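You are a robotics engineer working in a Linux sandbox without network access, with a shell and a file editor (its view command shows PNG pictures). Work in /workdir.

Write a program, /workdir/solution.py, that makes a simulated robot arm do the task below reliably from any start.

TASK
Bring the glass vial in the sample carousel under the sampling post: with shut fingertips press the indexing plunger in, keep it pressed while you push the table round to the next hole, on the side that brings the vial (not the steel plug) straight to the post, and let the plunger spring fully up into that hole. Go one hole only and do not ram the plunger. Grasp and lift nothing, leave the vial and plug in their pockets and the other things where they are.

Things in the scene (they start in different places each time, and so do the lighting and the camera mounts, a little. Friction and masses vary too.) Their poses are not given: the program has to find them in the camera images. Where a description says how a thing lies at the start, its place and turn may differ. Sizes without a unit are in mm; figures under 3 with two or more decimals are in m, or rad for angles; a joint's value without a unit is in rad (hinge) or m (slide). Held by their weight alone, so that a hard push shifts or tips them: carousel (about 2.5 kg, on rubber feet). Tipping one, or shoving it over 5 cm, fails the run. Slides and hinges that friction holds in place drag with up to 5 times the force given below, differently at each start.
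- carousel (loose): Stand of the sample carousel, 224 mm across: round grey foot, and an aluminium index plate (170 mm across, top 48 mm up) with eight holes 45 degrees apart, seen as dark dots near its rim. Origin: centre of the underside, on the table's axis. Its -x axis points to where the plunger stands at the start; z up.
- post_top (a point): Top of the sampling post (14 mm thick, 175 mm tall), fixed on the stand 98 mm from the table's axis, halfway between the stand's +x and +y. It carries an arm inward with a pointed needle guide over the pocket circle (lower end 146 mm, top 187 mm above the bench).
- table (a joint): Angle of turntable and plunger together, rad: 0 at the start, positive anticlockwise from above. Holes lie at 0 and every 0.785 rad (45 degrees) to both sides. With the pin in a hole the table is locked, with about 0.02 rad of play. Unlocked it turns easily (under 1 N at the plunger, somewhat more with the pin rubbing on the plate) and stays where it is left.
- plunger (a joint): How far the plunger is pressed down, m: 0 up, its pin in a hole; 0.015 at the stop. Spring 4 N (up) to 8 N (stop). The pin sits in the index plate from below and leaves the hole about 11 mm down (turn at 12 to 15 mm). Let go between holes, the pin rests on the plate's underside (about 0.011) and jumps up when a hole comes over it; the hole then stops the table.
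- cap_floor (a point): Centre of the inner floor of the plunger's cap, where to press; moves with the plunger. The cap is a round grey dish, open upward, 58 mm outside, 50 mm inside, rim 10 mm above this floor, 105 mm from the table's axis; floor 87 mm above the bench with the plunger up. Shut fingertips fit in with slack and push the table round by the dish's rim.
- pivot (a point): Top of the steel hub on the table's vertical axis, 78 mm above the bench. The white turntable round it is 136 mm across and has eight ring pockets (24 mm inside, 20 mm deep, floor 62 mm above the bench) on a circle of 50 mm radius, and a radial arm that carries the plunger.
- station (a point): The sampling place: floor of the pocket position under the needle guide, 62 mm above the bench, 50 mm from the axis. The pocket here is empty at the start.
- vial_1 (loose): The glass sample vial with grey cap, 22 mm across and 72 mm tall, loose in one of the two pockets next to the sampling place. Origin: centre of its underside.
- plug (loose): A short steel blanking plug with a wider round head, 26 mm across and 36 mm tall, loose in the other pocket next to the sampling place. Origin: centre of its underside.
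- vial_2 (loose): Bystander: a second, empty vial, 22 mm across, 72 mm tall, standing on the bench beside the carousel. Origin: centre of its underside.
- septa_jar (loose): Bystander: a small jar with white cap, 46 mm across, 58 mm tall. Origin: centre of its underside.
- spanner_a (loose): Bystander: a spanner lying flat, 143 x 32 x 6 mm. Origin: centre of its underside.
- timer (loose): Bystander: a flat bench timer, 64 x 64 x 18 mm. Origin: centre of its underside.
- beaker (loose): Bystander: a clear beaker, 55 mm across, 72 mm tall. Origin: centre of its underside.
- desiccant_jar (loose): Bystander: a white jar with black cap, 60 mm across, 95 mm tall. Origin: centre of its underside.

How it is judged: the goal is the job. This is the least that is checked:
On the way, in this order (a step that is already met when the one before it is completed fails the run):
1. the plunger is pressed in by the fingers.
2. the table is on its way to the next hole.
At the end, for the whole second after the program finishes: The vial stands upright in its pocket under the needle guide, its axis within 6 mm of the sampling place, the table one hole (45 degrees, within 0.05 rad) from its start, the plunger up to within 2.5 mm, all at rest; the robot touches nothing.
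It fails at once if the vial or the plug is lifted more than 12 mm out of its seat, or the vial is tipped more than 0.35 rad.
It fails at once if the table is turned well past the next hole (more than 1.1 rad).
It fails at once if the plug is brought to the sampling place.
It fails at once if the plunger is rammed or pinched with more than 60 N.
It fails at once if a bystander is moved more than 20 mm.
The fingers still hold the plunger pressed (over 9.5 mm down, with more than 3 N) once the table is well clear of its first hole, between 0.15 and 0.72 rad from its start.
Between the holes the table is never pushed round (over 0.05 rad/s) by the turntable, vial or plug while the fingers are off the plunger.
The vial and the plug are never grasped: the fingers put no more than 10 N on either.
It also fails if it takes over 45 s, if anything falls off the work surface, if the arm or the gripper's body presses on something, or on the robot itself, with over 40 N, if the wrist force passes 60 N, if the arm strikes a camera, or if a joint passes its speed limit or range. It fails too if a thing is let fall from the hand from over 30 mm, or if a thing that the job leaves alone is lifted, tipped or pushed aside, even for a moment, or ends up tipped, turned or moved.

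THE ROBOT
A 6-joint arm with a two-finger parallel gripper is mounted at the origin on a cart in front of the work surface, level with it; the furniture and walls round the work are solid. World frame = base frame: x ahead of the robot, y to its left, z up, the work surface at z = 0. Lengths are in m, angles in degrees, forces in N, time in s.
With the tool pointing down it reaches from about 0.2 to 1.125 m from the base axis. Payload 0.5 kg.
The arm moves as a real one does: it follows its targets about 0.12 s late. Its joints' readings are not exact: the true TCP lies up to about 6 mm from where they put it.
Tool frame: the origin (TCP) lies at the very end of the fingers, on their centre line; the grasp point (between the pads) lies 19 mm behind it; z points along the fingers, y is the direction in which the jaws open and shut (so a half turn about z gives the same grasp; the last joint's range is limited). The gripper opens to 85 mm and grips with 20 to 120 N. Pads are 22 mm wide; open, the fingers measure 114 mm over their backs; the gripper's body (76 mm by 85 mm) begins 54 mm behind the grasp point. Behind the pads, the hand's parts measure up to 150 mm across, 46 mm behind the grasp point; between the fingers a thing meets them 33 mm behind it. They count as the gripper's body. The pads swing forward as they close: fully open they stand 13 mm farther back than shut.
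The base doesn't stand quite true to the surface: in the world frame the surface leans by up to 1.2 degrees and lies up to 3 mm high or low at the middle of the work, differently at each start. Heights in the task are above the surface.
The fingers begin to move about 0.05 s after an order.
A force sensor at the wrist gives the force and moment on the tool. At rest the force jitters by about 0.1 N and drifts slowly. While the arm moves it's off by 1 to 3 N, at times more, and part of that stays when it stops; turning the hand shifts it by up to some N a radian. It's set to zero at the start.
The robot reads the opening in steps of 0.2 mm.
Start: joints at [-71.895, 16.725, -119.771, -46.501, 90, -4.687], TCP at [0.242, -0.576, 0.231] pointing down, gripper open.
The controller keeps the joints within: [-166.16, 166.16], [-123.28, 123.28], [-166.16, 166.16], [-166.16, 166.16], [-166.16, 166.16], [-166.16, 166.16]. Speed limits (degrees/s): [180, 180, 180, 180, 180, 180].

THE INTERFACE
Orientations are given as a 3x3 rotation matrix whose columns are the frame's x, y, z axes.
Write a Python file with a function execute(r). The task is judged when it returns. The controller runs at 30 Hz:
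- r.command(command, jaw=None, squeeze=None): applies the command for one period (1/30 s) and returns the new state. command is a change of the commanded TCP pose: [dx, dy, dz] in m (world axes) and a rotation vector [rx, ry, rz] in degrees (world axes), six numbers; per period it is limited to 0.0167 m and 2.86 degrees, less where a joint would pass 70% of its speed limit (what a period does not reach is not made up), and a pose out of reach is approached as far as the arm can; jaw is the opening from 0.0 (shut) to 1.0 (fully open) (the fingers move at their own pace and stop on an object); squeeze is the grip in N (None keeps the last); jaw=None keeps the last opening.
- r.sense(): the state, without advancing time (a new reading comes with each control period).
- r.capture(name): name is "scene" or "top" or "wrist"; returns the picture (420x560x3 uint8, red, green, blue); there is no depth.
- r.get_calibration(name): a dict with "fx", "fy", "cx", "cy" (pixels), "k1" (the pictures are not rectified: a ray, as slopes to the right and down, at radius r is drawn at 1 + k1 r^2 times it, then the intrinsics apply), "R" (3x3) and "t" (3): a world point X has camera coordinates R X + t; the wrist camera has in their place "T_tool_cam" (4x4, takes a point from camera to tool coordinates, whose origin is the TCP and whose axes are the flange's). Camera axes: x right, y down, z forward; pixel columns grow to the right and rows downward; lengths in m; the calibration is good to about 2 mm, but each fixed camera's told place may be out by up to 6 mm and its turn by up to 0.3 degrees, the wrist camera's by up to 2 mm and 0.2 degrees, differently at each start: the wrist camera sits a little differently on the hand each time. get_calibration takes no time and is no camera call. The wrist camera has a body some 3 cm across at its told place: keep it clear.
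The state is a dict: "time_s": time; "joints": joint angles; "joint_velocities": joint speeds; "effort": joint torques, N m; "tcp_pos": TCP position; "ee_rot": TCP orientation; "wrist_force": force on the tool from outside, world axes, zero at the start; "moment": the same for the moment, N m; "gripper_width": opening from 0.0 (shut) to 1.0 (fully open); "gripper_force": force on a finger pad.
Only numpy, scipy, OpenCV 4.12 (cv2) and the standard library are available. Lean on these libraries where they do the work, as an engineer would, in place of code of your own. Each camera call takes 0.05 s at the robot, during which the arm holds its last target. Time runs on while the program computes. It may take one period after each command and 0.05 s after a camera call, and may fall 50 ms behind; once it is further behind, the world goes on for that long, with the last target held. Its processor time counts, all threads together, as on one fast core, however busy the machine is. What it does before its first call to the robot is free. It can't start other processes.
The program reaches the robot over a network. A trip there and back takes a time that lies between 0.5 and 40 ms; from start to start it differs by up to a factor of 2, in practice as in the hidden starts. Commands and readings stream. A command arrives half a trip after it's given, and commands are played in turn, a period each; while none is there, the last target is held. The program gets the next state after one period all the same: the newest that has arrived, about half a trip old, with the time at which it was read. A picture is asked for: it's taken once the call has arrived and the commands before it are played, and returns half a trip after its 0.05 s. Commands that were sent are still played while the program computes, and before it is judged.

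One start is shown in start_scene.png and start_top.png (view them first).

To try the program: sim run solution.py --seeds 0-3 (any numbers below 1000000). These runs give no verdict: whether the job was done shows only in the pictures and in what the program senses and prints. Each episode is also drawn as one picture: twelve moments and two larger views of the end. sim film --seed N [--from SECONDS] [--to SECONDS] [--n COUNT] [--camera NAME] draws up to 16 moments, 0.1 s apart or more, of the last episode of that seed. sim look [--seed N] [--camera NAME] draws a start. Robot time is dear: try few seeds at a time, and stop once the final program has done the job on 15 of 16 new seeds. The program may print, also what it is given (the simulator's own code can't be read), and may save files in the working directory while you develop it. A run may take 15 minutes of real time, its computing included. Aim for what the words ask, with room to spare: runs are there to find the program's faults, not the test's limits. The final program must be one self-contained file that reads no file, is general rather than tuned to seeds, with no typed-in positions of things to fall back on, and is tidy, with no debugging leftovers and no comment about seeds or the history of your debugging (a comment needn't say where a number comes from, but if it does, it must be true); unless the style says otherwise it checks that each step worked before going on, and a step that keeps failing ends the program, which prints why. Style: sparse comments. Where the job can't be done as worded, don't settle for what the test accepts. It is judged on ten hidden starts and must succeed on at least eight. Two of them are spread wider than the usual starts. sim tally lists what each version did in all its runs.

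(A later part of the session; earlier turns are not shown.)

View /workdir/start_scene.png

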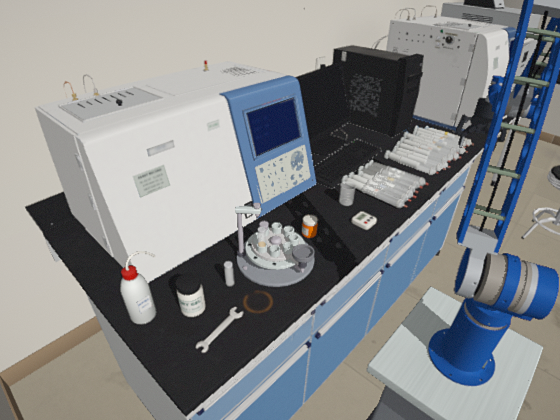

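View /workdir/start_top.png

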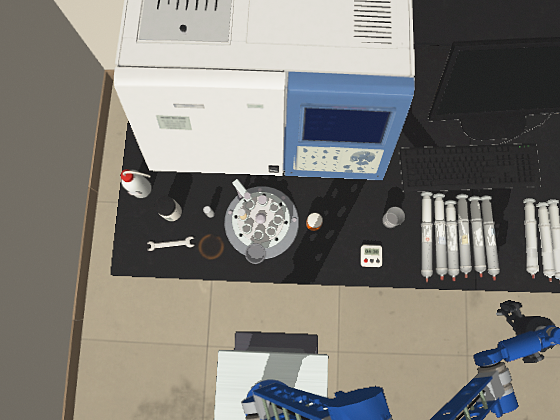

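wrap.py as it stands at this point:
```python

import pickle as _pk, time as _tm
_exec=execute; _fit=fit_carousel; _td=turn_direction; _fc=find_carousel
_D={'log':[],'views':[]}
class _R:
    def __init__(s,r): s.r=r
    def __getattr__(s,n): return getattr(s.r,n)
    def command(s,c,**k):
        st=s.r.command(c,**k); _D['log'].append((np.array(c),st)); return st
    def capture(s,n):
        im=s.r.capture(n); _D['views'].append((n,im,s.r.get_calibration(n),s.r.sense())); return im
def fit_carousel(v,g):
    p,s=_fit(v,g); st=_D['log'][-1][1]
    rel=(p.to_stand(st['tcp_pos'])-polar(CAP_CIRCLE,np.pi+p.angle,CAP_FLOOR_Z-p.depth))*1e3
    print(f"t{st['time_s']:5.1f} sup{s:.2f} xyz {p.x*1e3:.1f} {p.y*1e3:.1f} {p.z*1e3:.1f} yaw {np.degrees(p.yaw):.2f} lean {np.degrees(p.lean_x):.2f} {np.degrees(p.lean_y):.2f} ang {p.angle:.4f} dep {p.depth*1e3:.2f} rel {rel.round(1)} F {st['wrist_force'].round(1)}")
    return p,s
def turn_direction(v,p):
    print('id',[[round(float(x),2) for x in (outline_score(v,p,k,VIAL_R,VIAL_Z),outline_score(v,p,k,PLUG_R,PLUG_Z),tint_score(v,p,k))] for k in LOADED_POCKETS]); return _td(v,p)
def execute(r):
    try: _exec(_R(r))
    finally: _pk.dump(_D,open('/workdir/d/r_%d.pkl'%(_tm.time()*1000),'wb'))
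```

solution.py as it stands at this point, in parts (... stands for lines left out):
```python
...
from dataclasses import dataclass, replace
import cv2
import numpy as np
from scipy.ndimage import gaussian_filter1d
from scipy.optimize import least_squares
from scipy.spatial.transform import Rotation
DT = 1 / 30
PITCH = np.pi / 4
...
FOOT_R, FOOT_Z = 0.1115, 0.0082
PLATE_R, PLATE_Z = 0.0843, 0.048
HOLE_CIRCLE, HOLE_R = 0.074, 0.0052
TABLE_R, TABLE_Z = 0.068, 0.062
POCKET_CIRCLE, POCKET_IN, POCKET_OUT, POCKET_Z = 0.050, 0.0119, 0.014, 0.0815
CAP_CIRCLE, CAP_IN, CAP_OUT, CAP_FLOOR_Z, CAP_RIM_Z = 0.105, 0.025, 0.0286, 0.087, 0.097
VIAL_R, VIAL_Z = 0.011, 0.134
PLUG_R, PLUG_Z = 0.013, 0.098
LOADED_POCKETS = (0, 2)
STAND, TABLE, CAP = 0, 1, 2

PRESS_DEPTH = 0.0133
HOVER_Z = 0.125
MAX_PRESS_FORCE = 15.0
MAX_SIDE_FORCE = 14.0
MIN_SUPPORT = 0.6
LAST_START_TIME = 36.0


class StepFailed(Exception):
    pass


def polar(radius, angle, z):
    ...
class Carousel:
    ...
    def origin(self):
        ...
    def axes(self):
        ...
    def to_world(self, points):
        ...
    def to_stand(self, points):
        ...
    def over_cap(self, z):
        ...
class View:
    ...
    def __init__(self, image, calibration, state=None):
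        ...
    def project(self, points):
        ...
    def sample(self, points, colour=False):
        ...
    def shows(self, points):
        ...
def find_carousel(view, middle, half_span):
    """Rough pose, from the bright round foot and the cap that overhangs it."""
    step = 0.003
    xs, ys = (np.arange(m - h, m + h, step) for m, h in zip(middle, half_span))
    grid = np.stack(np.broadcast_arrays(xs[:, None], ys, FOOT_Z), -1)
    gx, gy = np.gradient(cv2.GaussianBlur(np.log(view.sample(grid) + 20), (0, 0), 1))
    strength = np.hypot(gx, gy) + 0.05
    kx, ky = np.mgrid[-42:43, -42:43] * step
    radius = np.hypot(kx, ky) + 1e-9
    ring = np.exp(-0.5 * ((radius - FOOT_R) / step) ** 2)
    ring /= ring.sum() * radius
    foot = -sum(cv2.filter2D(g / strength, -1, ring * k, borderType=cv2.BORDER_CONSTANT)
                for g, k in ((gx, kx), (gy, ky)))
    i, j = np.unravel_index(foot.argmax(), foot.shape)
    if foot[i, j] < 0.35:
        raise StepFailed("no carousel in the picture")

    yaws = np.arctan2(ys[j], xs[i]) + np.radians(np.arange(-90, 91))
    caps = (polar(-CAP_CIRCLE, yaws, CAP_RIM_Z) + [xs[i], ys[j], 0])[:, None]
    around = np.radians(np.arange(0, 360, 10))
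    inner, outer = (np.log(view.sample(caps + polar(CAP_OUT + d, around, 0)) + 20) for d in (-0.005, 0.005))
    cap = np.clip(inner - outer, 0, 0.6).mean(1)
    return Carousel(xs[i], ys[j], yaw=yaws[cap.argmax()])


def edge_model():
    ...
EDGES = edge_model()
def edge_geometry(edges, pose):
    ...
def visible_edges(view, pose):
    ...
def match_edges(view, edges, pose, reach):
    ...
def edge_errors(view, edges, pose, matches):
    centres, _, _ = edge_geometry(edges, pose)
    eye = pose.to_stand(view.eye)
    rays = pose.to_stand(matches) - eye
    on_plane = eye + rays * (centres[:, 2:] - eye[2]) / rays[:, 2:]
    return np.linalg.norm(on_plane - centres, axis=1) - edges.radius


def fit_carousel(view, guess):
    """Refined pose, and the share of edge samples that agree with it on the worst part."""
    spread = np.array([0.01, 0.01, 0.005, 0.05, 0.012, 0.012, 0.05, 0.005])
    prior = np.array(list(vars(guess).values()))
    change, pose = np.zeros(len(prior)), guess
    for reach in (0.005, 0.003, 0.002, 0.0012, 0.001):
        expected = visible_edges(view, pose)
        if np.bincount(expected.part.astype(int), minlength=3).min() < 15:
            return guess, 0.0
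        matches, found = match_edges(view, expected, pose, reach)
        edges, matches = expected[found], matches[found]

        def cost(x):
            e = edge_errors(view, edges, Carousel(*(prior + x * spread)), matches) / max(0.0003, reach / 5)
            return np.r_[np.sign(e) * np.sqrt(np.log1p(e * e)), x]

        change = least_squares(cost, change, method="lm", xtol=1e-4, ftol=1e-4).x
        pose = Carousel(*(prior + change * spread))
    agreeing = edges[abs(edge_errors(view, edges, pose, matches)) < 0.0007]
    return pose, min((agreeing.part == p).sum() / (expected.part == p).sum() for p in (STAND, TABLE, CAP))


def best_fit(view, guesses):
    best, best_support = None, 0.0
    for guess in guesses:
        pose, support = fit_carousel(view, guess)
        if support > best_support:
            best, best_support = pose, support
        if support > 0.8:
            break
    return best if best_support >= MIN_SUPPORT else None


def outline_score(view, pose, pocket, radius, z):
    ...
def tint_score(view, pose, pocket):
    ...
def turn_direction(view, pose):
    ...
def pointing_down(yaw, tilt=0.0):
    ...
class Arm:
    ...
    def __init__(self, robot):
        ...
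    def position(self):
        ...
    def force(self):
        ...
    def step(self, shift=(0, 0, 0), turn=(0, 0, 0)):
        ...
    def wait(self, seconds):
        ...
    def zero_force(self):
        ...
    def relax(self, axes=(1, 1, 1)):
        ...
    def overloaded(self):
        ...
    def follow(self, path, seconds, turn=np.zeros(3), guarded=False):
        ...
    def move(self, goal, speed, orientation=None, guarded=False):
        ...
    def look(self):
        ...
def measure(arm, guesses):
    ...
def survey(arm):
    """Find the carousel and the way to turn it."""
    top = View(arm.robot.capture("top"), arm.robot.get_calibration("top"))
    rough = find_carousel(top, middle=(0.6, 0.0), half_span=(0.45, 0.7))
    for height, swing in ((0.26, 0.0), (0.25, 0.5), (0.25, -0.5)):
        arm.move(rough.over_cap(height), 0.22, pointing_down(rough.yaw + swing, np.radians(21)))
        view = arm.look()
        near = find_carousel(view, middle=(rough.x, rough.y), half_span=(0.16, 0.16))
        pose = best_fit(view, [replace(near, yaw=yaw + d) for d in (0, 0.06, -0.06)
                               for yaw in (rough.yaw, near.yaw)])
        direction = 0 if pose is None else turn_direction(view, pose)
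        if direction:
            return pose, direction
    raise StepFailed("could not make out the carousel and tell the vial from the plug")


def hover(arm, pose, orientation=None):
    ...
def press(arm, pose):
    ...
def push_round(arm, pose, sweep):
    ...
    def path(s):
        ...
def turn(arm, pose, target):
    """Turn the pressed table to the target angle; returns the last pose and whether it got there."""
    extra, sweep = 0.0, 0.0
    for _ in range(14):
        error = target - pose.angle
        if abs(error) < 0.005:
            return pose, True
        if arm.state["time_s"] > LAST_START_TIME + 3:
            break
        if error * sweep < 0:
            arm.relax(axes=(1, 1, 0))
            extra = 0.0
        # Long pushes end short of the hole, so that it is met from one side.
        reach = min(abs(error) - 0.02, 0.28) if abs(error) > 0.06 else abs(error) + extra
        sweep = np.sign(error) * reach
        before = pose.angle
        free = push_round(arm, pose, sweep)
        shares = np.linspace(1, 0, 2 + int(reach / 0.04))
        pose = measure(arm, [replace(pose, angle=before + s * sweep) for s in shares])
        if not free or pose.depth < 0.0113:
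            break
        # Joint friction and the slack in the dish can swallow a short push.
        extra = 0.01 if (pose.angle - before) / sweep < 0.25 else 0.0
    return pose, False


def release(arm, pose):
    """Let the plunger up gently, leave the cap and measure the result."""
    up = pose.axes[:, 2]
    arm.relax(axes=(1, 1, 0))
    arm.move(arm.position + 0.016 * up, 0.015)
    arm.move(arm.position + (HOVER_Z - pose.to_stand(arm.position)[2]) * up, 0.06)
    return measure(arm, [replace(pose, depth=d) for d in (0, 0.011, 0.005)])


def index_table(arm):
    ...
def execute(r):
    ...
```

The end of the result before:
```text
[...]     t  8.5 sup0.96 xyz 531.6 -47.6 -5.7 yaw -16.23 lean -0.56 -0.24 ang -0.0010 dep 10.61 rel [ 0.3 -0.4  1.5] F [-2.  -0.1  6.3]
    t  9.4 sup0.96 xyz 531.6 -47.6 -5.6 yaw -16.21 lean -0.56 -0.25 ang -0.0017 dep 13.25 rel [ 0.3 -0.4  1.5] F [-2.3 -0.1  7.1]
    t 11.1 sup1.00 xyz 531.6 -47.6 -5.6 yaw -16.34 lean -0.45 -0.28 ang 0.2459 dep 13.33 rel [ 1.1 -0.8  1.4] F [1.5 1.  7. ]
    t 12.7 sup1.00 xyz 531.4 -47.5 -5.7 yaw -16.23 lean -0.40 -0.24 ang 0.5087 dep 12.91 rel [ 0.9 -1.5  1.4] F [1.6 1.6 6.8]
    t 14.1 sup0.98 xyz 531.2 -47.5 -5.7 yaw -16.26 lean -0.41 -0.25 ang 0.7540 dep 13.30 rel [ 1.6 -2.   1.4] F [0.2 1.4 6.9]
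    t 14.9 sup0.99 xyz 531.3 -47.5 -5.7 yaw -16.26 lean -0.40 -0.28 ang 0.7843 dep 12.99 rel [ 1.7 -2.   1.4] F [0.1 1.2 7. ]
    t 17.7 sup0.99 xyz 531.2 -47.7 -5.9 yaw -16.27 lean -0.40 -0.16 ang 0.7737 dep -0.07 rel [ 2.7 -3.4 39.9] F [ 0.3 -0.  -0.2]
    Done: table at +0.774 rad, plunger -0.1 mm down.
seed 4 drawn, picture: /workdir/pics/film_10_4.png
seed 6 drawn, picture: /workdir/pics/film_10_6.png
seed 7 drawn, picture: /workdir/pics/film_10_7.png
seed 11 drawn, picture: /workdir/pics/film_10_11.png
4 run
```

```bash
cd /workdir; cat > t7.py <<'E'
import pickle,glob,sys,numpy as np
np.set_printoptions(precision=2,suppress=True,linewidth=150)
for f in sorted(glob.glob('d/r_*'))[-4:]:
    d=pickle.load(open(f,'rb'))
    if len(d['views'])<6: continue
    t0=d['views'][-2][3]['time_s']; print(f)
    cp=d['log'][0][1]['tcp_pos'].copy()
    for i,(c,s) in enumerate(d['log']):
        cp=cp+c[:3]
        if t0-.2<s['time_s']<t0+2.1 and i%2: print(round(s['time_s'],2),cp*1e3,s['tcp_pos']*1e3,s['wrist_force'],s['joints'])
E
python3 t7.py
```

View /workdir/pics/film_10_4.png

```text
d/r_1799213928126.pkl
14.68 [ 440.76 -102.34   67.86] [439.85 -99.73  69.59] [0.03 1.2  7.08] [ -19.34   27.27 -147.05  -84.51   90.12   -3.2 ]
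14.75 [ 440.76 -102.34   67.86] [439.85 -99.73  69.59] [0.09 1.35 6.96] [ -19.34   27.28 -147.05  -84.51   90.12   -3.2 ]
14.88 [ 440.76 -102.34   67.86] [439.85 -99.73  69.59] [0.13 1.22 6.99] [ -19.34   27.27 -147.05  -84.51   90.12   -3.21]
14.94 [ 440.15 -100.59   67.86] [439.85 -99.73  69.58] [0.07 1.22 7.08] [ -19.34   27.28 -147.05  -84.51   90.12   -3.21]
15.01 [439.85 -99.72  67.86] [439.85 -99.73  69.59] [0.1  1.2  7.08] [ -19.34   27.27 -147.05  -84.51   90.12   -3.21]
15.07 [439.85 -99.72  67.86] [439.85 -99.73  69.59] [0.05 1.1  7.07] [ -19.34   27.27 -147.05  -84.51   90.12   -3.18]
15.14 [439.85 -99.72  67.86] [439.85 -99.73  69.59] [0.09 1.09 7.04] [ -19.34   27.28 -147.05  -84.51   90.12   -3.13]
15.21 [439.85 -99.72  67.86] [439.86 -99.74  69.59] [0.04 1.16 7.  ] [ -19.34   27.27 -147.05  -84.51   90.12   -3.11]
15.28 [439.85 -99.72  67.86] [439.86 -99.73  69.59] [0.17 1.19 7.  ] [ -19.34   27.28 -147.05  -84.51   90.12   -3.1 ]
15.34 [439.85 -99.72  68.02] [439.85 -99.73  69.59] [0.3  1.15 6.97] [ -19.34   27.28 -147.05  -84.51   90.12   -3.1 ]
15.41 [439.85 -99.72  68.47] [439.85 -99.74  69.59] [0.2  1.21 7.04] [ -19.34   27.28 -147.05  -84.51   90.12   -3.1 ]
15.47 [439.84 -99.71  69.21] [439.86 -99.73  69.59] [0.1  1.17 7.04] [ -19.34   27.27 -147.05  -84.51   90.12   -3.1 ]
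15.54 [439.84 -99.7   70.2 ] [439.84 -99.73  69.57] [0.47 1.19 6.99] [ -19.34   27.27 -147.05  -84.5    90.12   -3.1 ]
15.61 [439.83 -99.7   71.42] [439.69 -99.62  69.38] [3.27 1.71 7.31] [ -19.33   27.27 -147.04  -84.4    90.13   -3.09]
15.68 [439.82 -99.69  72.8 ] [439.4  -99.24  69.07] [4.62 2.47 6.75] [ -19.33   27.27 -147.02  -84.24   90.2    -3.09]
15.74 [439.82 -99.68  74.3 ] [439.39 -99.22  69.55] [4.64 1.89 7.04] [ -19.33   27.14 -146.98  -84.     90.21   -3.08]
15.81 [439.81 -99.66  75.86] [439.39 -99.21  70.61] [4.82 1.98 6.86] [ -19.33   26.93 -146.94  -83.71   90.21   -3.08]
15.88 [439.8  -99.65  77.42] [439.38 -99.21  71.95] [4.73 1.67 6.34] [ -19.33   26.67 -146.91  -83.41   90.21   -3.08]
15.94 [439.79 -99.64  78.92] [439.36 -99.19  73.39] [5.24 2.32 5.56] [ -19.33   26.4  -146.88  -83.09   90.21   -3.08]
16.01 [439.79 -99.63  80.31] [439.33 -99.14  74.85] [5.31 2.29 5.41] [ -19.33   26.12 -146.85  -82.77   90.22   -3.08]
16.07 [439.78 -99.62  81.52] [439.28 -99.08  76.24] [5.08 2.66 5.25] [ -19.33   25.85 -146.83  -82.47   90.23   -3.08]
16.14 [439.78 -99.62  82.51] [439.19 -99.07  77.51] [4.76 1.65 4.52] [ -19.33   25.61 -146.81  -82.19   90.23   -3.08]
16.21 [439.77 -99.61  83.25] [438.93 -98.99  78.52] [4.61 1.83 4.9 ] [ -19.33   25.4  -146.8   -81.92   90.22   -3.08]
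16.27 [439.77 -99.61  83.71] [438.55 -98.87  79.54] [4.21 1.53 4.15] [ -19.33   25.17 -146.79  -81.59   90.22   -3.08]
16.34 [439.77 -99.61  83.86] [438.57 -98.87  80.85] [4.05 1.75 3.92] [ -19.33   24.93 -146.77  -81.35   90.22   -3.08]
16.41 [439.77 -99.61  83.86] [438.53 -98.94  81.96] [2.88 2.7  3.53] [ -19.33   24.74 -146.76  -81.18   90.2    -3.08]
16.48 [439.77 -99.61  83.86] [438.31 -99.3   82.72] [0.95 1.03 1.9 ] [ -19.34   24.6  -146.77  -81.08   90.09   -3.06]
16.54 [439.77 -99.61  83.86] [437.64 -99.78  82.85] [-0.2  -0.56 -0.07] [ -19.34   24.53 -146.78  -80.95   89.92   -3.06]
16.61 [439.77 -99.61  83.86] [437.72 -99.81  83.17] [ 0.08  0.06 -0.03] [ -19.34   24.49 -146.78  -80.93   89.92   -3.06]
16.68 [439.77 -99.61  83.86] [437.83 -99.85  83.5 ] [-0.07  0.13  0.08] [ -19.34   24.45 -146.78  -80.93   89.92   -3.06]
16.74 [439.77 -99.6   84.94] [437.93 -99.89  83.79] [-0.12  0.12 -0.04] [ -19.34   24.41 -146.78  -80.93   89.92   -3.06]
16.81 [439.75 -99.58  88.04] [ 438.35 -100.04   84.55] [-0.22 -0.09 -0.45] [ -19.34   24.31 -146.74  -80.86   89.92   -3.06]
16.88 [439.73 -99.55  92.79] [ 438.72 -100.17   86.38] [ 0.66  0.4  -0.31] [ -19.34   23.98 -146.66  -80.46   89.92   -3.06]
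d/r_1799213929979.pkl
15.03 [463.47 168.05  74.79] [461.37 164.32  75.35] [-1.42 -0.97  7.02] [  13.62   27.19 -142.04  -79.23   90.     15.22]
15.09 [463.47 168.05  74.79] [461.38 164.33  75.34] [-1.51 -1.05  7.  ] [  13.62   27.19 -142.04  -79.23   90.     15.22]
15.16 [463.47 168.05  74.79] [461.38 164.33  75.34] [-1.5  -0.94  6.89] [  13.62   27.19 -142.04  -79.23   90.     15.23]
15.28 [462.79 166.77  74.79] [461.38 164.33  75.34] [-1.41 -0.94  7.14] [  13.62   27.19 -142.04  -79.23   90.     15.23]
15.35 [461.42 164.2   74.79] [461.38 164.33  75.34] [-1.42 -1.1   7.04] [  13.62   27.19 -142.04  -79.23   90.     15.23]
15.42 [461.42 164.2   74.79] [461.38 164.33  75.34] [-1.4  -0.96  7.25] [  13.62   27.19 -142.04  -79.23   90.     15.18]
15.48 [461.42 164.2   74.79] [461.39 164.34  75.34] [-1.57 -0.8   7.09] [  13.62   27.19 -142.03  -79.23   90.     15.08]
15.55 [461.42 164.2   74.79] [461.38 164.34  75.34] [-1.43 -0.79  7.04] [  13.62   27.19 -142.04  -79.23   90.     15.04]
15.62 [461.42 164.2   74.79] [461.39 164.34  75.34] [-1.4  -0.77  7.  ] [  13.62   27.19 -142.03  -79.23   90.     15.02]
15.68 [461.42 164.2   74.82] [461.38 164.34  75.34] [-1.35 -0.78  7.11] [  13.62   27.19 -142.04  -79.23   90.     15.02]
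15.75 [461.43 164.2   75.13] [461.39 164.34  75.34] [-1.46 -0.58  7.18] [  13.62   27.19 -142.03  -79.23   90.     15.01]
15.82 [461.44 164.2   75.73] [461.38 164.34  75.34] [-1.42 -0.76  6.98] [  13.62   27.19 -142.04  -79.23   90.     15.01]
15.88 [461.45 164.21  76.6 ] [461.38 164.34  75.34] [-1.47 -0.91  7.14] [  13.62   27.19 -142.04  -79.23   90.     15.01]
15.95 [461.47 164.22  77.71] [461.38 164.34  75.34] [-1.41 -0.82  7.  ] [  13.62   27.19 -142.04  -79.23   90.     15.01]
16.02 [461.49 164.23  79.01] [461.31 164.31  75.25] [ 0.19 -0.72  6.91] [  13.62   27.19 -142.02  -79.17   90.     15.01]
16.08 [461.51 164.24  80.46] [461.19 164.26  75.44] [ 2.5  -0.31  6.9 ] [  13.62   27.14 -142.01  -79.05   89.99   15.01]
16.15 [461.53 164.25  82.  ] [460.95 164.12  76.3 ] [ 3.78 -1.5   6.74] [  13.61   26.98 -142.01  -78.84   89.98   15.01]
16.22 [461.56 164.26  83.57] [460.74 164.    77.52] [ 4.77 -2.45  6.08] [  13.61   26.76 -142.    -78.59   89.97   15.01]
16.28 [461.58 164.27  85.11] [460.48 163.81  78.86] [ 4.84 -2.86  5.61] [  13.61   26.52 -142.    -78.32   89.94   15.01]
16.35 [461.61 164.28  86.55] [460.51 163.82  80.33] [ 4.62 -3.1   5.42] [  13.61   26.28 -141.96  -78.03   89.94   15.01]
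16.42 [461.63 164.29  87.86] [460.48 163.83  81.75] [ 4.84 -2.3   5.24] [  13.61   26.04 -141.93  -77.74   89.94   15.01]
16.48 [461.64 164.29  88.97] [460.47 163.83  83.1 ] [ 4.73 -2.31  5.27] [  13.61   25.82 -141.9   -77.48   89.94   15.01]
16.55 [461.66 164.3   89.84] [460.28 163.81  84.25] [ 4.85 -2.9   4.57] [  13.61   25.61 -141.88  -77.21   89.94   14.98]
16.62 [461.67 164.3   90.44] [460.07 163.76  85.61] [ 5.22 -2.44  3.65] [  13.61   25.37 -141.85  -76.88   89.94   14.94]
16.68 [461.67 164.3   90.74] [460.12 163.78  87.19] [ 4.48 -2.34  3.81] [  13.61   25.12 -141.82  -76.63   89.94   14.92]
16.75 [461.67 164.31  90.78] [460.17 163.71  88.54] [ 3.23 -0.56  3.37] [  13.6    24.91 -141.81  -76.45   89.96   14.91]
16.82 [461.67 164.31  90.78] [459.55 163.74  89.09] [ 0.17 -0.17  0.63] [  13.59   24.78 -141.84  -76.27   90.02   14.89]
16.88 [461.67 164.31  90.78] [459.42 163.72  89.41] [ 0.16  0.16 -0.17] [  13.59   24.72 -141.83  -76.18   90.03   14.88]
16.95 [461.67 164.31  90.78] [459.58 163.68  89.83] [0.35 0.01 0.04] [  13.58   24.67 -141.83  -76.18   90.03   14.87]
17.02 [461.67 164.31  90.78] [459.73 163.62  90.2 ] [ 0.69 -0.18 -0.05] [  13.57   24.63 -141.83  -76.18   90.03   14.87]
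17.08 [461.68 164.31  91.04] [459.85 163.56  90.49] [ 0.47 -0.06 -0.07] [  13.56   24.59 -141.83  -76.18   90.03   14.86]
17.15 [461.71 164.32  93.06] [459.98 163.51  90.85] [ 0.36 -0.02 -0.22] [  13.55   24.55 -141.83  -76.18   90.03   14.86]
17.22 [461.77 164.35  96.87] [460.3  163.52  91.97] [ 0.45 -0.21  0.04] [  13.54   24.39 -141.79  -76.01   90.03   14.86]
17.28 [461.85 164.38 101.99] [460.68 163.57  94.48] [ 0.3  -0.1  -0.07] [  13.54   24.   -141.69  -75.52   90.03   14.86]
```

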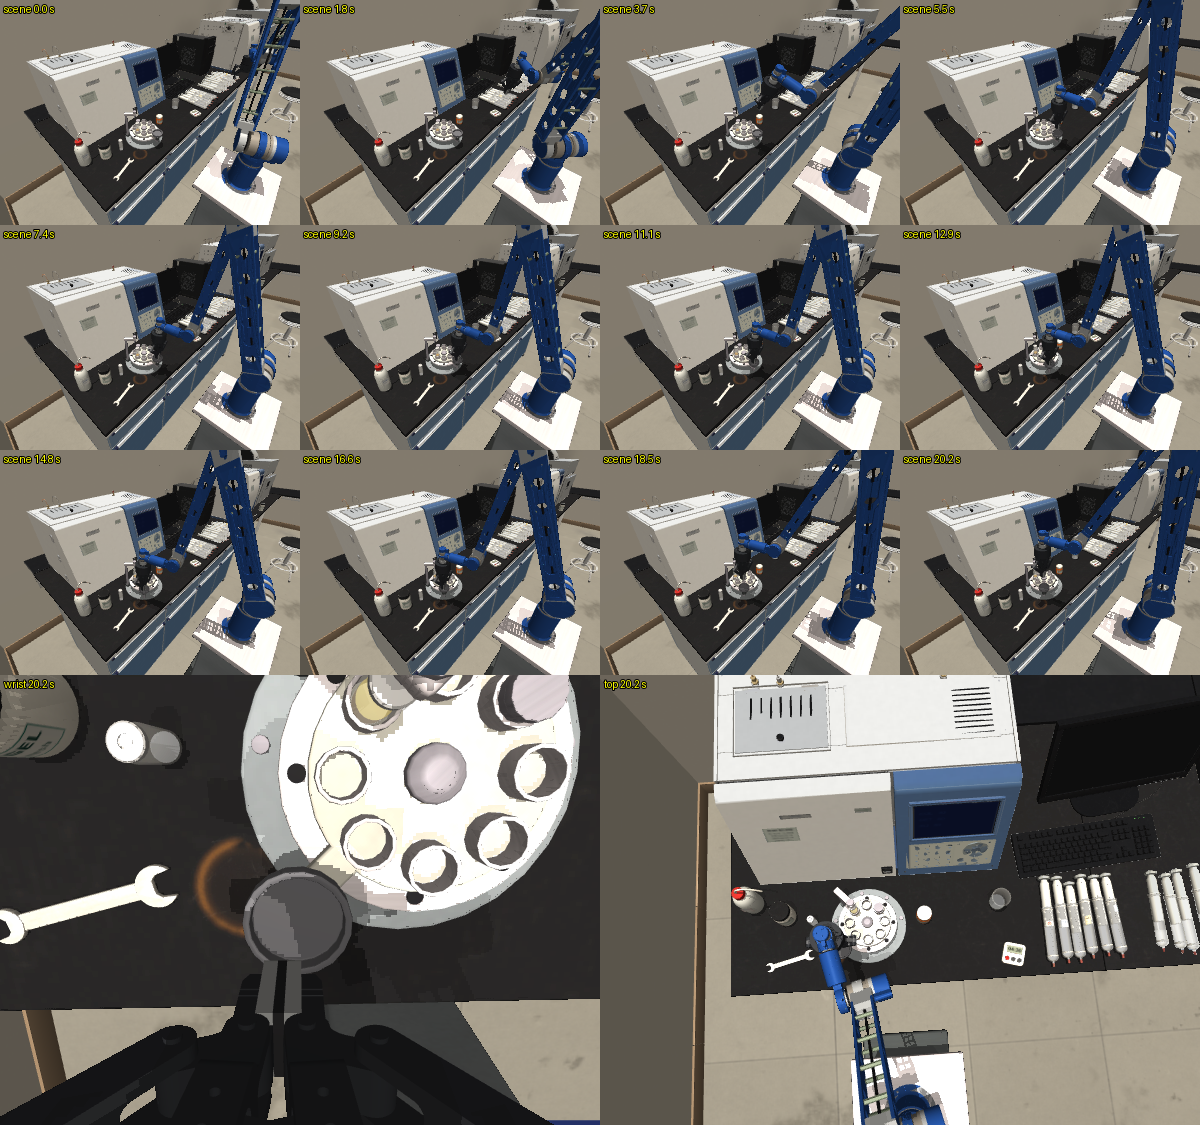

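```bash
cd /workdir; python3 - <<'E'
s=open('solution.py').read()
def rep(a,b):
    global s
    assert s.count(a)==1,a
    s=s.replace(a,b)
rep('''def fit_carousel(view, guess):
    """Refined pose, and the share of edge samples that agree with it on the worst part."""''','''def fit_carousel(view, guess, parts):
    """Refined pose, and the share of edge samples that agree with it on the worst of the parts."""''')
rep('''        if np.bincount(expected.part.astype(int), minlength=3).min() < 15:
            return guess, 0.0
        matches, found = match_edges(view, expected, pose, reach)
''','''        if min((expected.part == p).sum() for p in parts) < 10:
            return guess, 0.0
        matches, found = match_edges(view, expected, pose, reach)
''')
rep('for p in (STAND, TABLE, CAP))','for p in parts)')
rep('def best_fit(view, guesses):','def best_fit(view, guesses, parts=(STAND, TABLE, CAP)):')
rep('fit_carousel(view, guess)\n','fit_carousel(view, guess, parts)\n')
rep('''    for height, swing in ((0.26, 0.0), (0.25, 0.5), (0.25, -0.5)):
        arm.move(rough.over_cap(height), 0.22, pointing_down(rough.yaw + swing, np.radians(21)))
''','''    for height, swing in ((0.29, 0.0), (0.26, 0.5), (0.26, -0.5)):
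        spot = rough.to_world(np.array([-CAP_CIRCLE - 0.015, 0, height]))
        arm.move(spot, 0.22, pointing_down(rough.yaw + swing, np.radians(21)))
''')
rep('''        pose = best_fit(view, [replace(near, yaw=yaw + d) for d in (0, 0.06, -0.06)
                               for yaw in (rough.yaw, near.yaw)])
''','''        guesses = [replace(near, yaw=yaw + d) for d in (0, 0.06, -0.06) for yaw in (rough.yaw, near.yaw)]
        pose = best_fit(view, guesses, parts=(STAND, TABLE))
''')
rep('return pose, direction','return replace(pose, depth=0.0), direction')
rep('''    arm.move(arm.position + 0.016 * up, 0.015)
''','''    # Joint friction draws the rising hand towards the base.
    arm.step(polar(0.0015, np.arctan2(arm.position[1], arm.position[0]), 0))
    arm.move(arm.position + 0.016 * up, 0.015)
''')
open('solution.py','w').write(s)
w=open('wrap.py').read().replace('def fit_carousel(v,g):','def fit_carousel(v,g,parts):').replace('_fit(v,g)','_fit(v,g,parts)')
open('wrap.py','w').write(w)
E
cat solution.py wrap.py > dev.py; sim run dev.py --seeds 6,7,10,12
```

```text
seed 6: ran (20.53 s, 0.07 s of it while the program computed)
  peaks (forces smoothed over 0.04 s; joint_speed as a share of its limit): {'wrist_N': 7.46, 'joint_speed': 0.22}
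  printed:
    t  3.1 sup0.97 xyz 551.7 -55.2 1.0 yaw -4.35 lean 0.04 0.73 ang 0.0003 dep -3.27 rel [-15.6  -3.6 197.9] F [-0.5 -0.   0. ]
    id [[0.94, 0.27, 0.3], [0.28, 0.83, 0.0]]
    t  5.6 sup1.00 xyz 551.4 -54.3 1.1 yaw -4.27 lean 0.22 0.98 ang -0.0002 dep 0.04 rel [ 0.4 -0.6 38.1] F [-0.8 -0.1  0.2]
    t  8.7 sup1.00 xyz 551.3 -54.2 1.2 yaw -4.29 lean 0.21 0.98 ang 0.0000 dep 8.74 rel [ 0.1  0.  -0.5] F [-2.9  0.3  6. ]
    t  9.9 sup1.00 xyz 551.3 -54.2 1.2 yaw -4.32 lean 0.22 0.97 ang 0.0004 dep 13.12 rel [ 0.1  0.  -0.5] F [-3.2  0.1  7. ]
    t 11.6 sup1.00 xyz 551.1 -54.1 1.2 yaw -4.37 lean 0.33 0.99 ang 0.2319 dep 13.22 rel [-0.  -1.4 -0.6] F [-0.5  0.6  7. ]
    t 13.1 sup0.99 xyz 551.0 -54.1 1.3 yaw -4.29 lean 0.41 0.98 ang 0.4930 dep 13.75 rel [ 1.  -2.8 -0.5] F [-1.7  0.3  7. ]
    t 14.7 sup0.99 xyz 550.8 -54.1 1.3 yaw -4.29 lean 0.46 0.96 ang 0.7532 dep 13.45 rel [ 2.5 -3.5 -0.5] F [-2.7 -0.6  7.1]
    t 15.4 sup1.00 xyz 550.7 -54.1 1.3 yaw -4.28 lean 0.47 1.00 ang 0.7851 dep 12.70 rel [ 2.7 -3.5 -0.6] F [-2.9 -0.9  6.9]
    t 18.4 sup0.99 xyz 550.7 -54.2 1.0 yaw -4.32 lean 0.47 1.07 ang 0.7809 dep -0.28 rel [ 4.7 -5.  39.6] F [-0.8 -0.  -0. ]
    Done: table at +0.781 rad, plunger -0.3 mm down.
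seed 7: ran (21.43 s, 0.07 s of it while the program computed)
  peaks (forces smoothed over 0.04 s; joint_speed as a share of its limit): {'wrist_N': 7.65, 'joint_speed': 0.33}
  printed:
    t  4.2 sup0.99 xyz 538.8 191.5 2.1 yaw -9.40 lean 0.56 -0.62 ang -0.0006 dep -2.45 rel [-11.8   7.1 200.6] F [-0.5  0.1 -0. ]
    id [[0.13, 0.97, 0.03], [0.77, 0.4, 0.27]]
    t  6.8 sup1.00 xyz 538.5 192.3 2.0 yaw -9.31 lean 0.80 -0.33 ang -0.0005 dep -0.04 rel [-0.1 -0.  37.7] F [-0.3  0.2  0.2]
    t  9.8 sup1.00 xyz 538.5 192.3 2.1 yaw -9.39 lean 0.81 -0.31 ang 0.0010 dep 9.68 rel [ 0.2 -0.3  0.5] F [-3.2  0.4  6.1]
    t 10.9 sup0.96 xyz 538.5 192.3 2.1 yaw -9.40 lean 0.80 -0.33 ang 0.0013 dep 13.19 rel [ 0.2 -0.3  0.4] F [-3.7  0.5  7. ]
    t 12.6 sup0.99 xyz 538.7 192.2 2.3 yaw -9.16 lean 0.71 -0.32 ang -0.2529 dep 13.12 rel [0.1 0.7 0.2] F [ 0.5 -2.4  6.9]
    t 14.1 sup0.97 xyz 538.9 192.0 2.3 yaw -9.34 lean 0.62 -0.30 ang -0.5154 dep 13.58 rel [0.7 1.7 0.3] F [-0.2 -2.7  7. ]
    t 15.6 sup0.94 xyz 538.9 191.9 2.1 yaw -9.36 lean 0.67 -0.24 ang -0.7514 dep 13.47 rel [1.7 2.5 0.2] F [-0.9 -2.6  6.9]
    t 16.4 sup0.95 xyz 538.9 191.9 2.1 yaw -9.37 lean 0.67 -0.23 ang -0.7829 dep 13.37 rel [1.9 2.6 0.3] F [-0.8 -2.5  6.9]
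    t 19.3 sup0.97 xyz 538.9 191.8 2.0 yaw -9.32 lean 0.65 -0.20 ang -0.7730 dep -0.35 rel [ 4.2  3.6 40.2] F [-0.3  0.  -0.2]
    Done: table at -0.773 rad, plunger -0.3 mm down.
seed 10: ran (20.69 s, 0.07 s of it while the program computed)
  peaks (forces smoothed over 0.04 s; joint_speed as a share of its limit): {'wrist_N': 7.56, 'joint_speed': 0.27}
  printed:
    t  3.7 sup0.96 xyz 574.5 53.3 -2.1 yaw -12.19 lean 0.21 0.70 ang 0.0021 dep -3.44 rel [-18.   -0.8 201.2] F [ 0.1 -0.3 -0. ]
    id [[0.3, 0.97, 0.06], [0.96, 0.43, 0.24]]
    t  6.3 sup0.98 xyz 573.5 54.0 -1.8 yaw -12.05 lean 0.46 0.85 ang -0.0004 dep -0.07 rel [ 0.9  0.1 37.5] F [ 0.1 -0.2 -0.1]
    t  9.3 sup0.96 xyz 573.4 54.0 -1.7 yaw -12.06 lean 0.46 0.83 ang -0.0034 dep 10.89 rel [ 0.3 -0.3  1.8] F [-2.3 -0.9  6.4]
    t 10.2 sup0.96 xyz 573.4 54.0 -1.7 yaw -12.09 lean 0.46 0.84 ang -0.0030 dep 13.15 rel [ 0.3 -0.3  1.7] F [-2.6 -0.5  7. ]
    t 11.9 sup0.93 xyz 573.6 53.9 -1.6 yaw -11.98 lean 0.34 0.80 ang -0.2554 dep 13.18 rel [-0.   1.7  1.9] F [ 1.3 -2.1  6.8]
    t 13.4 sup0.88 xyz 573.7 53.7 -1.7 yaw -12.05 lean 0.28 0.88 ang -0.5105 dep 13.52 rel [0.8 3.7 1.8] F [-0.1 -1.5  7. ]
    t 14.9 sup0.90 xyz 573.8 53.6 -1.7 yaw -12.01 lean 0.30 0.90 ang -0.7468 dep 13.64 rel [2.4 5.  1.8] F [-1.  -0.5  6.9]
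    t 15.7 sup0.90 xyz 573.8 53.5 -1.7 yaw -12.02 lean 0.30 0.89 ang -0.7829 dep 13.28 rel [2.7 5.2 1.7] F [-1.1 -0.5  6.8]
    t 18.5 sup0.94 xyz 574.0 53.6 -1.8 yaw -12.00 lean 0.28 0.94 ang -0.7784 dep -0.16 rel [ 4.6  5.4 40.4] F [-0.  -0.3 -0.2]
    Done: table at -0.778 rad, plunger -0.2 mm down.
seed 12: ran (21.37 s, 0.07 s of it while the program computed)
  peaks (forces smoothed over 0.04 s; joint_speed as a share of its limit): {'wrist_N': 7.58, 'joint_speed': 0.31}
  printed:
    t  4.0 sup0.97 xyz 548.0 126.4 -1.3 yaw -11.06 lean -0.78 -0.91 ang -0.0008 dep -2.24 rel [-12.7   7.6 205.4] F [-0.  -0.  -0.1]
    id [[0.14, 0.88, 0.02], [0.82, 0.4, 0.24]]
    t  6.6 sup0.98 xyz 547.7 126.6 -1.5 yaw -11.11 lean -0.55 -0.67 ang -0.0000 dep 0.12 rel [-0.1  0.4 38. ] F [-0.2 -0.2  0.1]
    t  9.7 sup1.00 xyz 547.5 126.6 -1.5 yaw -11.09 lean -0.55 -0.64 ang -0.0003 dep 8.95 rel [ 0.1  0.2 -0.2] F [-2.2 -1.1  6.1]
    t 10.8 sup1.00 xyz 547.5 126.6 -1.5 yaw -11.11 lean -0.55 -0.64 ang -0.0005 dep 13.17 rel [ 0.1  0.2 -0.3] F [-2.8 -0.8  7.1]
    t 12.5 sup1.00 xyz 547.6 126.5 -1.4 yaw -11.03 lean -0.62 -0.64 ang -0.2412 dep 13.78 rel [ 0.3 -0.4 -0.4] F [-2.  -0.9  7. ]
    t 14.1 sup0.97 xyz 547.7 126.3 -1.4 yaw -11.09 lean -0.74 -0.61 ang -0.5270 dep 13.09 rel [ 0.4 -1.1 -0.4] F [-1.5 -1.   7. ]
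    t 15.5 sup0.97 xyz 547.7 126.2 -1.5 yaw -11.08 lean -0.72 -0.56 ang -0.7693 dep 13.13 rel [ 0.2 -1.5 -0.4] F [-1.3 -1.5  6.9]
    t 16.3 sup0.95 xyz 547.7 126.2 -1.6 yaw -11.09 lean -0.72 -0.54 ang -0.7856 dep 13.19 rel [ 0.2 -1.5 -0.5] F [-1.4 -1.4  6.8]
    t 19.2 sup0.98 xyz 547.9 126.2 -1.6 yaw -11.03 lean -0.77 -0.54 ang -0.7742 dep 0.02 rel [ 3.1 -1.3 40.2] F [-0.   0.1  0.1]
    Done: table at -0.774 rad, plunger 0.0 mm down.
seed 6 drawn, picture: /workdir/pics/film_14_6.png
seed 7 drawn, picture: /workdir/pics/film_14_7.png
seed 10 drawn, picture: /workdir/pics/film_14_10.png
seed 12 drawn, picture: /workdir/pics/film_14_12.png
4 run
```

```bash
cd /workdir; python3 - <<'E'
s=open('solution.py').read()
s=s.replace('LAST_START_TIME = 36.0','LAST_TRY_TIME = 32.0\nLAST_PUSH_TIME = 38.0').replace('LAST_START_TIME + 3','LAST_PUSH_TIME').replace('LAST_START_TIME','LAST_TRY_TIME')
open('solution.py','w').write(s)
E
cat > t8.py <<'E'
import solution as S, pickle,glob,cv2,numpy as np,inspect
src=inspect.getsource(S.find_carousel).replace("    return Carousel(","    f2=foot.copy(); f2[max(i-12,0):i+12,max(j-12,0):j+12]=0; c2=cap.copy(); k=cap.argmax(); c2[max(k-20,0):k+20]=0; print('foot %.2f next %.2f cap %.2f next %.2f'%(foot.max(),f2.max(),cap.max(),c2.max()),end=' | ')\n    return Carousel(")
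exec(src,S.__dict__)
for f in sorted(glob.glob('d/r_*')):
    d=pickle.load(open(f,'rb')); cal=d['views'][0][2]
    r=S.find_carousel(S.View(*d['views'][0][1:3]),(.6,0),(.45,.7)); S.find_carousel(S.View(*d['views'][1][1:]),(r.x,r.y),(.16,.16)); print()
for i in range(6,18):
    S.find_carousel(S.View(cv2.imread(f'pics/look_{i}.png')[...,::-1].copy(),cal),(.6,0),(.45,.7)); print()
E
python3 t8.py
cat solution.py wrap.py > f1.py; cat >> f1.py <<'E'
_turn=turn; _n=[0]
def turn(arm,pose,target):
    _n[0]+=1
    return _turn(arm,pose,target+np.sign(target)*0.045 if _n[0]==1 else target)
E
cat solution.py wrap.py > f2.py; cat >> f2.py <<'E'
_press=press; _n=[0]
def press(arm,pose):
    global PRESS_DEPTH
    _n[0]+=1; PRESS_DEPTH=0.009 if _n[0]==1 else 0.0133
    return _press(arm,pose)
E
sim run f1.py --seeds 8; sim run f2.py --seeds 9
```

```text
foot 0.74 next 0.25 cap 0.31 next 0.17 | foot 0.73 next 0.23 cap 0.28 next 0.12 | 
foot 0.74 next 0.28 cap 0.32 next 0.14 | foot 0.70 next 0.21 cap 0.29 next 0.09 | 
foot 0.72 next 0.26 cap 0.28 next 0.16 | foot 0.71 next 0.20 cap 0.25 next 0.07 | 
foot 0.73 next 0.26 cap 0.36 next 0.19 | foot 0.72 next 0.17 cap 0.21 next 0.08 | 
foot 0.72 next 0.25 cap 0.28 next 0.17 | foot 0.64 next 0.21 cap 0.27 next 0.09 | 
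foot 0.74 next 0.25 cap 0.31 next 0.17 | foot 0.72 next 0.25 cap 0.22 next 0.12 | 
foot 0.60 next 0.27 cap 0.29 next 0.17 | foot 0.65 next 0.24 cap 0.29 next 0.09 | 
foot 0.72 next 0.26 cap 0.28 next 0.16 | foot 0.71 next 0.20 cap 0.27 next 0.07 | 
foot 0.73 next 0.26 cap 0.36 next 0.19 | foot 0.73 next 0.16 cap 0.27 next 0.13 | 
foot 0.75 next 0.25 cap 0.27 next 0.17 | foot 0.70 next 0.18 cap 0.30 next 0.13 | 
foot 0.70 next 0.24 cap 0.27 next 0.21 | 
foot 0.73 next 0.24 cap 0.24 next 0.14 | 
foot 0.71 next 0.26 cap 0.25 next 0.16 | 
foot 0.74 next 0.27 cap 0.30 next 0.13 | 
foot 0.71 next 0.25 cap 0.25 next 0.16 | 
foot 0.63 next 0.25 cap 0.25 next 0.25 | 
foot 0.73 next 0.25 cap 0.31 next 0.16 | 
foot 0.75 next 0.25 cap 0.32 next 0.18 | 
foot 0.61 next 0.27 cap 0.28 next 0.15 | 
foot 0.67 next 0.24 cap 0.25 next 0.19 | 
foot 0.75 next 0.25 cap 0.27 next 0.17 | 
foot 0.64 next 0.23 cap 0.23 next 0.17 | 
seed 8: ran (21.7 s, 0.08 s of it while the program computed)
  peaks (forces smoothed over 0.04 s; joint_speed as a share of its limit): {'wrist_N': 7.56, 'joint_speed': 0.27}
  printed:
    t  3.6 sup0.97 xyz 526.7 94.4 -2.6 yaw 9.67 lean -0.30 0.20 ang 0.0003 dep -3.26 rel [-17.9   3.8 202.8] F [ 0.6 -0.1  0.2]
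    id [[0.95, 0.4, 0.36], [0.39, 0.81, 0.07]]
    t  6.2 sup1.00 xyz 525.6 95.3 -2.5 yaw 9.84 lean -0.27 0.57 ang -0.0001 dep -0.01 rel [ 0.6 -0.6 37.7] F [0.8 0.2 0.1]
    t  9.3 sup1.00 xyz 525.8 95.4 -2.3 yaw 9.82 lean -0.29 0.53 ang 0.0001 dep 9.82 rel [-0.2 -0.   0.4] F [-1.3 -0.   6.1]
    t 10.3 sup1.00 xyz 525.8 95.5 -2.2 yaw 9.79 lean -0.27 0.51 ang 0.0005 dep 13.14 rel [-0.2 -0.   0.4] F [-1.6 -0.3  7.1]
    t 12.0 sup1.00 xyz 525.7 95.5 -2.2 yaw 9.74 lean -0.16 0.52 ang 0.2323 dep 13.06 rel [-0.4 -1.8  0.4] F [0.9 1.8 6.8]
    t 13.5 sup0.98 xyz 525.5 95.5 -2.2 yaw 9.80 lean -0.07 0.56 ang 0.4907 dep 13.77 rel [ 0.5 -3.4  0.5] F [-0.5  1.   6.9]
    t 15.1 sup0.98 xyz 525.5 95.5 -2.2 yaw 9.79 lean -0.03 0.59 ang 0.7555 dep 13.63 rel [ 2.2 -4.2  0.5] F [-1.3 -0.2  6.8]
    t 15.9 sup0.98 xyz 525.4 95.5 -2.2 yaw 9.80 lean 0.02 0.60 ang 0.8088 dep 13.19 rel [ 2.6 -4.3  0.5] F [-1.3 -0.3  6.8]
    t 16.6 sup0.99 xyz 525.4 95.5 -2.3 yaw 9.79 lean 0.03 0.62 ang 0.8295 dep 13.23 rel [ 2.8 -4.3  0.4] F [-1.5 -0.6  6.9]
    t 19.5 sup0.97 xyz 525.5 95.3 -2.4 yaw 9.77 lean -0.04 0.65 ang 0.8075 dep -0.14 rel [ 6.  -7.  38.5] F [ 0.9  0.3 -0. ]
    Done: table at +0.808 rad, plunger -0.1 mm down.
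seed 8 drawn, picture: /workdir/pics/film_15_8.png
1 run
seed 9: ran (28.22 s, 0.07 s of it while the program computed)
  peaks (forces smoothed over 0.04 s; joint_speed as a share of its limit): {'wrist_N': 7.67, 'joint_speed': 0.22}
  printed:
    t  3.1 sup0.98 xyz 538.7 -7.2 -2.5 yaw 9.46 lean -0.56 0.53 ang -0.0007 dep -2.41 rel [-10.   -1.3 202.8] F [-0.3  0.5 -0.1]
    id [[0.96, 0.36, 0.25], [0.31, 0.84, 0.02]]
    t  5.8 sup1.00 xyz 537.5 -6.2 -2.3 yaw 9.54 lean -0.47 0.69 ang 0.0001 dep -0.12 rel [ 1.  -0.8 37.7] F [-0.2  0.3  0.1]
    t  8.4 sup1.00 xyz 537.3 -6.1 -2.2 yaw 9.52 lean -0.48 0.68 ang 0.0003 dep 5.49 rel [0.3 0.1 0.5] F [-2.  -0.1  4.7]
    t  9.5 sup1.00 xyz 537.3 -6.1 -2.2 yaw 9.49 lean -0.46 0.69 ang 0.0008 dep 8.97 rel [0.3 0.1 0.4] F [-2.2 -0.3  5.8]
    t 11.2 sup1.00 xyz 537.2 -6.0 -2.1 yaw 9.40 lean -0.34 0.68 ang 0.1794 dep 9.78 rel [  2.2 -10.4   0.8] F [-1.4  3.2 -1.2]
    t 14.0 sup1.00 xyz 537.3 -6.1 -2.3 yaw 9.48 lean -0.38 0.72 ang 0.1934 dep 9.81 rel [  3.2 -10.6  48.3] F [-0.1  0.3 -0.3]
    Trying again: the table did not turn to the hole.
    t 14.8 sup1.00 xyz 537.2 -6.1 -2.2 yaw 9.49 lean -0.41 0.68 ang 0.1933 dep 9.84 rel [ 0.5  0.5 47.4] F [-0.2  0.1 -0. ]
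    t 17.3 sup1.00 xyz 537.2 -6.0 -2.2 yaw 9.40 lean -0.39 0.72 ang 0.1940 dep 9.83 rel [-0.2 -0.2  0.4] F [-1.   0.6  1.5]
    t 18.3 sup1.00 xyz 537.2 -6.0 -2.2 yaw 9.37 lean -0.38 0.71 ang 0.1987 dep 12.72 rel [-0.2 -0.2  0.3] F [-3.6 -0.6  7. ]
    t 20.0 sup0.98 xyz 537.0 -6.0 -2.0 yaw 9.48 lean -0.28 0.69 ang 0.4443 dep 13.22 rel [ 0.1 -2.   0.3] F [-0.6  1.3  6.9]
    t 21.6 sup1.00 xyz 536.8 -5.9 -2.2 yaw 9.51 lean -0.20 0.75 ang 0.7062 dep 13.38 rel [ 1.5 -3.3  0.4] F [-1.7  0.2  6.8]
    t 22.4 sup1.00 xyz 536.7 -6.0 -2.2 yaw 9.53 lean -0.22 0.76 ang 0.7632 dep 13.22 rel [ 1.9 -3.4  0.3] F [-1.6  0.1  6.9]
    t 23.1 sup1.00 xyz 536.7 -6.0 -2.3 yaw 9.53 lean -0.20 0.79 ang 0.7846 dep 13.19 rel [ 2.  -3.5  0.2] F [-1.9  0.   6.9]
    t 26.0 sup0.99 xyz 536.9 -6.1 -2.5 yaw 9.50 lean -0.20 0.81 ang 0.7848 dep -0.28 rel [ 3.1 -5.4 39.8] F [-0.3  0.1 -0.2]
    Done: table at +0.785 rad, plunger -0.3 mm down.
seed 9 drawn, picture: /workdir/pics/film_16_9.png
1 run
```

```bash
cd /workdir; python3 - <<'E'
s=open('solution.py').read()
def rep(a,b):
    global s
    assert s.count(a)==1,a
    s=s.replace(a,b)
rep("around = np.radians(np.arange(0, 360, 10))\n    inner, outer = (np.log(view.sample(caps + polar(CAP_OUT + d, around, 0))",
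    "overhang = yaws[:, None] + np.radians(np.arange(100, 261, 5))\n    inner, outer = (np.log(view.sample(caps + polar(CAP_OUT + d, overhang, 0))")
rep('''        near = find_carousel(view, middle=(rough.x, rough.y), half_span=(0.16, 0.16))
        guesses = [replace(near, yaw=yaw + d) for d in (0, 0.06, -0.06) for yaw in (rough.yaw, near.yaw)]
''','''        rough = find_carousel(view, middle=(rough.x, rough.y), half_span=(0.16, 0.16))
        guesses = [replace(rough, yaw=rough.yaw + d) for d in (0, 0.06, -0.06, 0.12, -0.12)]
''')
rep("[replace(pose, depth=d) for d in (0, 0.011, 0.005)]","[replace(pose, depth=d) for d in (0, 0.010, 0.005)]")
open('solution.py','w').write(s)
E
python3 t8.py
cat > t9.py <<'E'
from solution import *
import pickle,glob
for f in sorted(glob.glob('d/r_*')):
    d=pickle.load(open(f,'rb'))
    r=find_carousel(View(*d['views'][0][1:3]),(.6,0),(.45,.7)); v=View(*d['views'][1][1:]); n=find_carousel(v,(r.x,r.y),(.16,.16))
    p,s=fit_carousel(v,n,(STAND,TABLE)); print(np.degrees([r.yaw,n.yaw,p.yaw]).round(1),round(s,2),turn_direction(v,p))
E
python3 t9.py
```

```text
foot 0.74 next 0.25 cap 0.59 next 0.17 | foot 0.73 next 0.23 cap 0.45 next 0.14 | 
foot 0.74 next 0.28 cap 0.57 next 0.17 | foot 0.70 next 0.21 cap 0.41 next 0.12 | 
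foot 0.72 next 0.26 cap 0.53 next 0.15 | foot 0.71 next 0.20 cap 0.37 next 0.11 | 
foot 0.73 next 0.26 cap 0.60 next 0.30 | foot 0.72 next 0.17 cap 0.30 next 0.10 | 
foot 0.72 next 0.25 cap 0.54 next 0.16 | foot 0.64 next 0.21 cap 0.42 next 0.12 | 
foot 0.74 next 0.25 cap 0.59 next 0.17 | foot 0.72 next 0.25 cap 0.34 next 0.18 | 
foot 0.60 next 0.27 cap 0.54 next 0.20 | foot 0.65 next 0.24 cap 0.34 next 0.09 | 
foot 0.72 next 0.26 cap 0.53 next 0.15 | foot 0.71 next 0.20 cap 0.44 next 0.10 | 
foot 0.73 next 0.26 cap 0.60 next 0.30 | foot 0.73 next 0.16 cap 0.47 next 0.13 | 
foot 0.75 next 0.25 cap 0.56 next 0.23 | foot 0.70 next 0.18 cap 0.56 next 0.16 | 
foot 0.74 next 0.25 cap 0.58 next 0.16 | foot 0.70 next 0.23 cap 0.50 next 0.21 | 
foot 0.74 next 0.25 cap 0.55 next 0.17 | foot 0.65 next 0.25 cap 0.39 next 0.13 | 
foot 0.72 next 0.25 cap 0.56 next 0.15 | 
foot 0.73 next 0.23 cap 0.57 next 0.14 | 
foot 0.73 next 0.25 cap 0.57 next 0.16 | 
foot 0.74 next 0.27 cap 0.58 next 0.14 | 
foot 0.72 next 0.25 cap 0.52 next 0.16 | 
foot 0.66 next 0.25 cap 0.46 next 0.43 | 
foot 0.74 next 0.25 cap 0.58 next 0.16 | 
foot 0.74 next 0.25 cap 0.55 next 0.17 | 
foot 0.60 next 0.27 cap 0.53 next 0.21 | 
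foot 0.68 next 0.24 cap 0.52 next 0.18 | 
foot 0.75 next 0.25 cap 0.56 next 0.21 | 
foot 0.64 next 0.23 cap 0.42 next 0.31 | 
[-2.4 -0.2 -1.3] 1.0 -1
[-8.9 -9.3 -7.5] 1.0 1
[-5.4 -6.8 -4.3] 0.98 1
[-9.  -9.3 -9.4] 1.0 -1
[-19.  -15.4 -16.3] 0.98 1
[-2.4 -4.2 -1.3] 0.98 -1
[-13.2 -12.5 -12.2] 0.96 -1
[-5.4 -6.8 -4.3] 0.97 1
[-9.  -6.3 -9.4] 0.99 -1
[-13.2  -9.  -11.1] 0.97 -1
[ 7.3 10.2  9.7] 0.98 1
[10.9  7.1  9.5] 0.98 1
```

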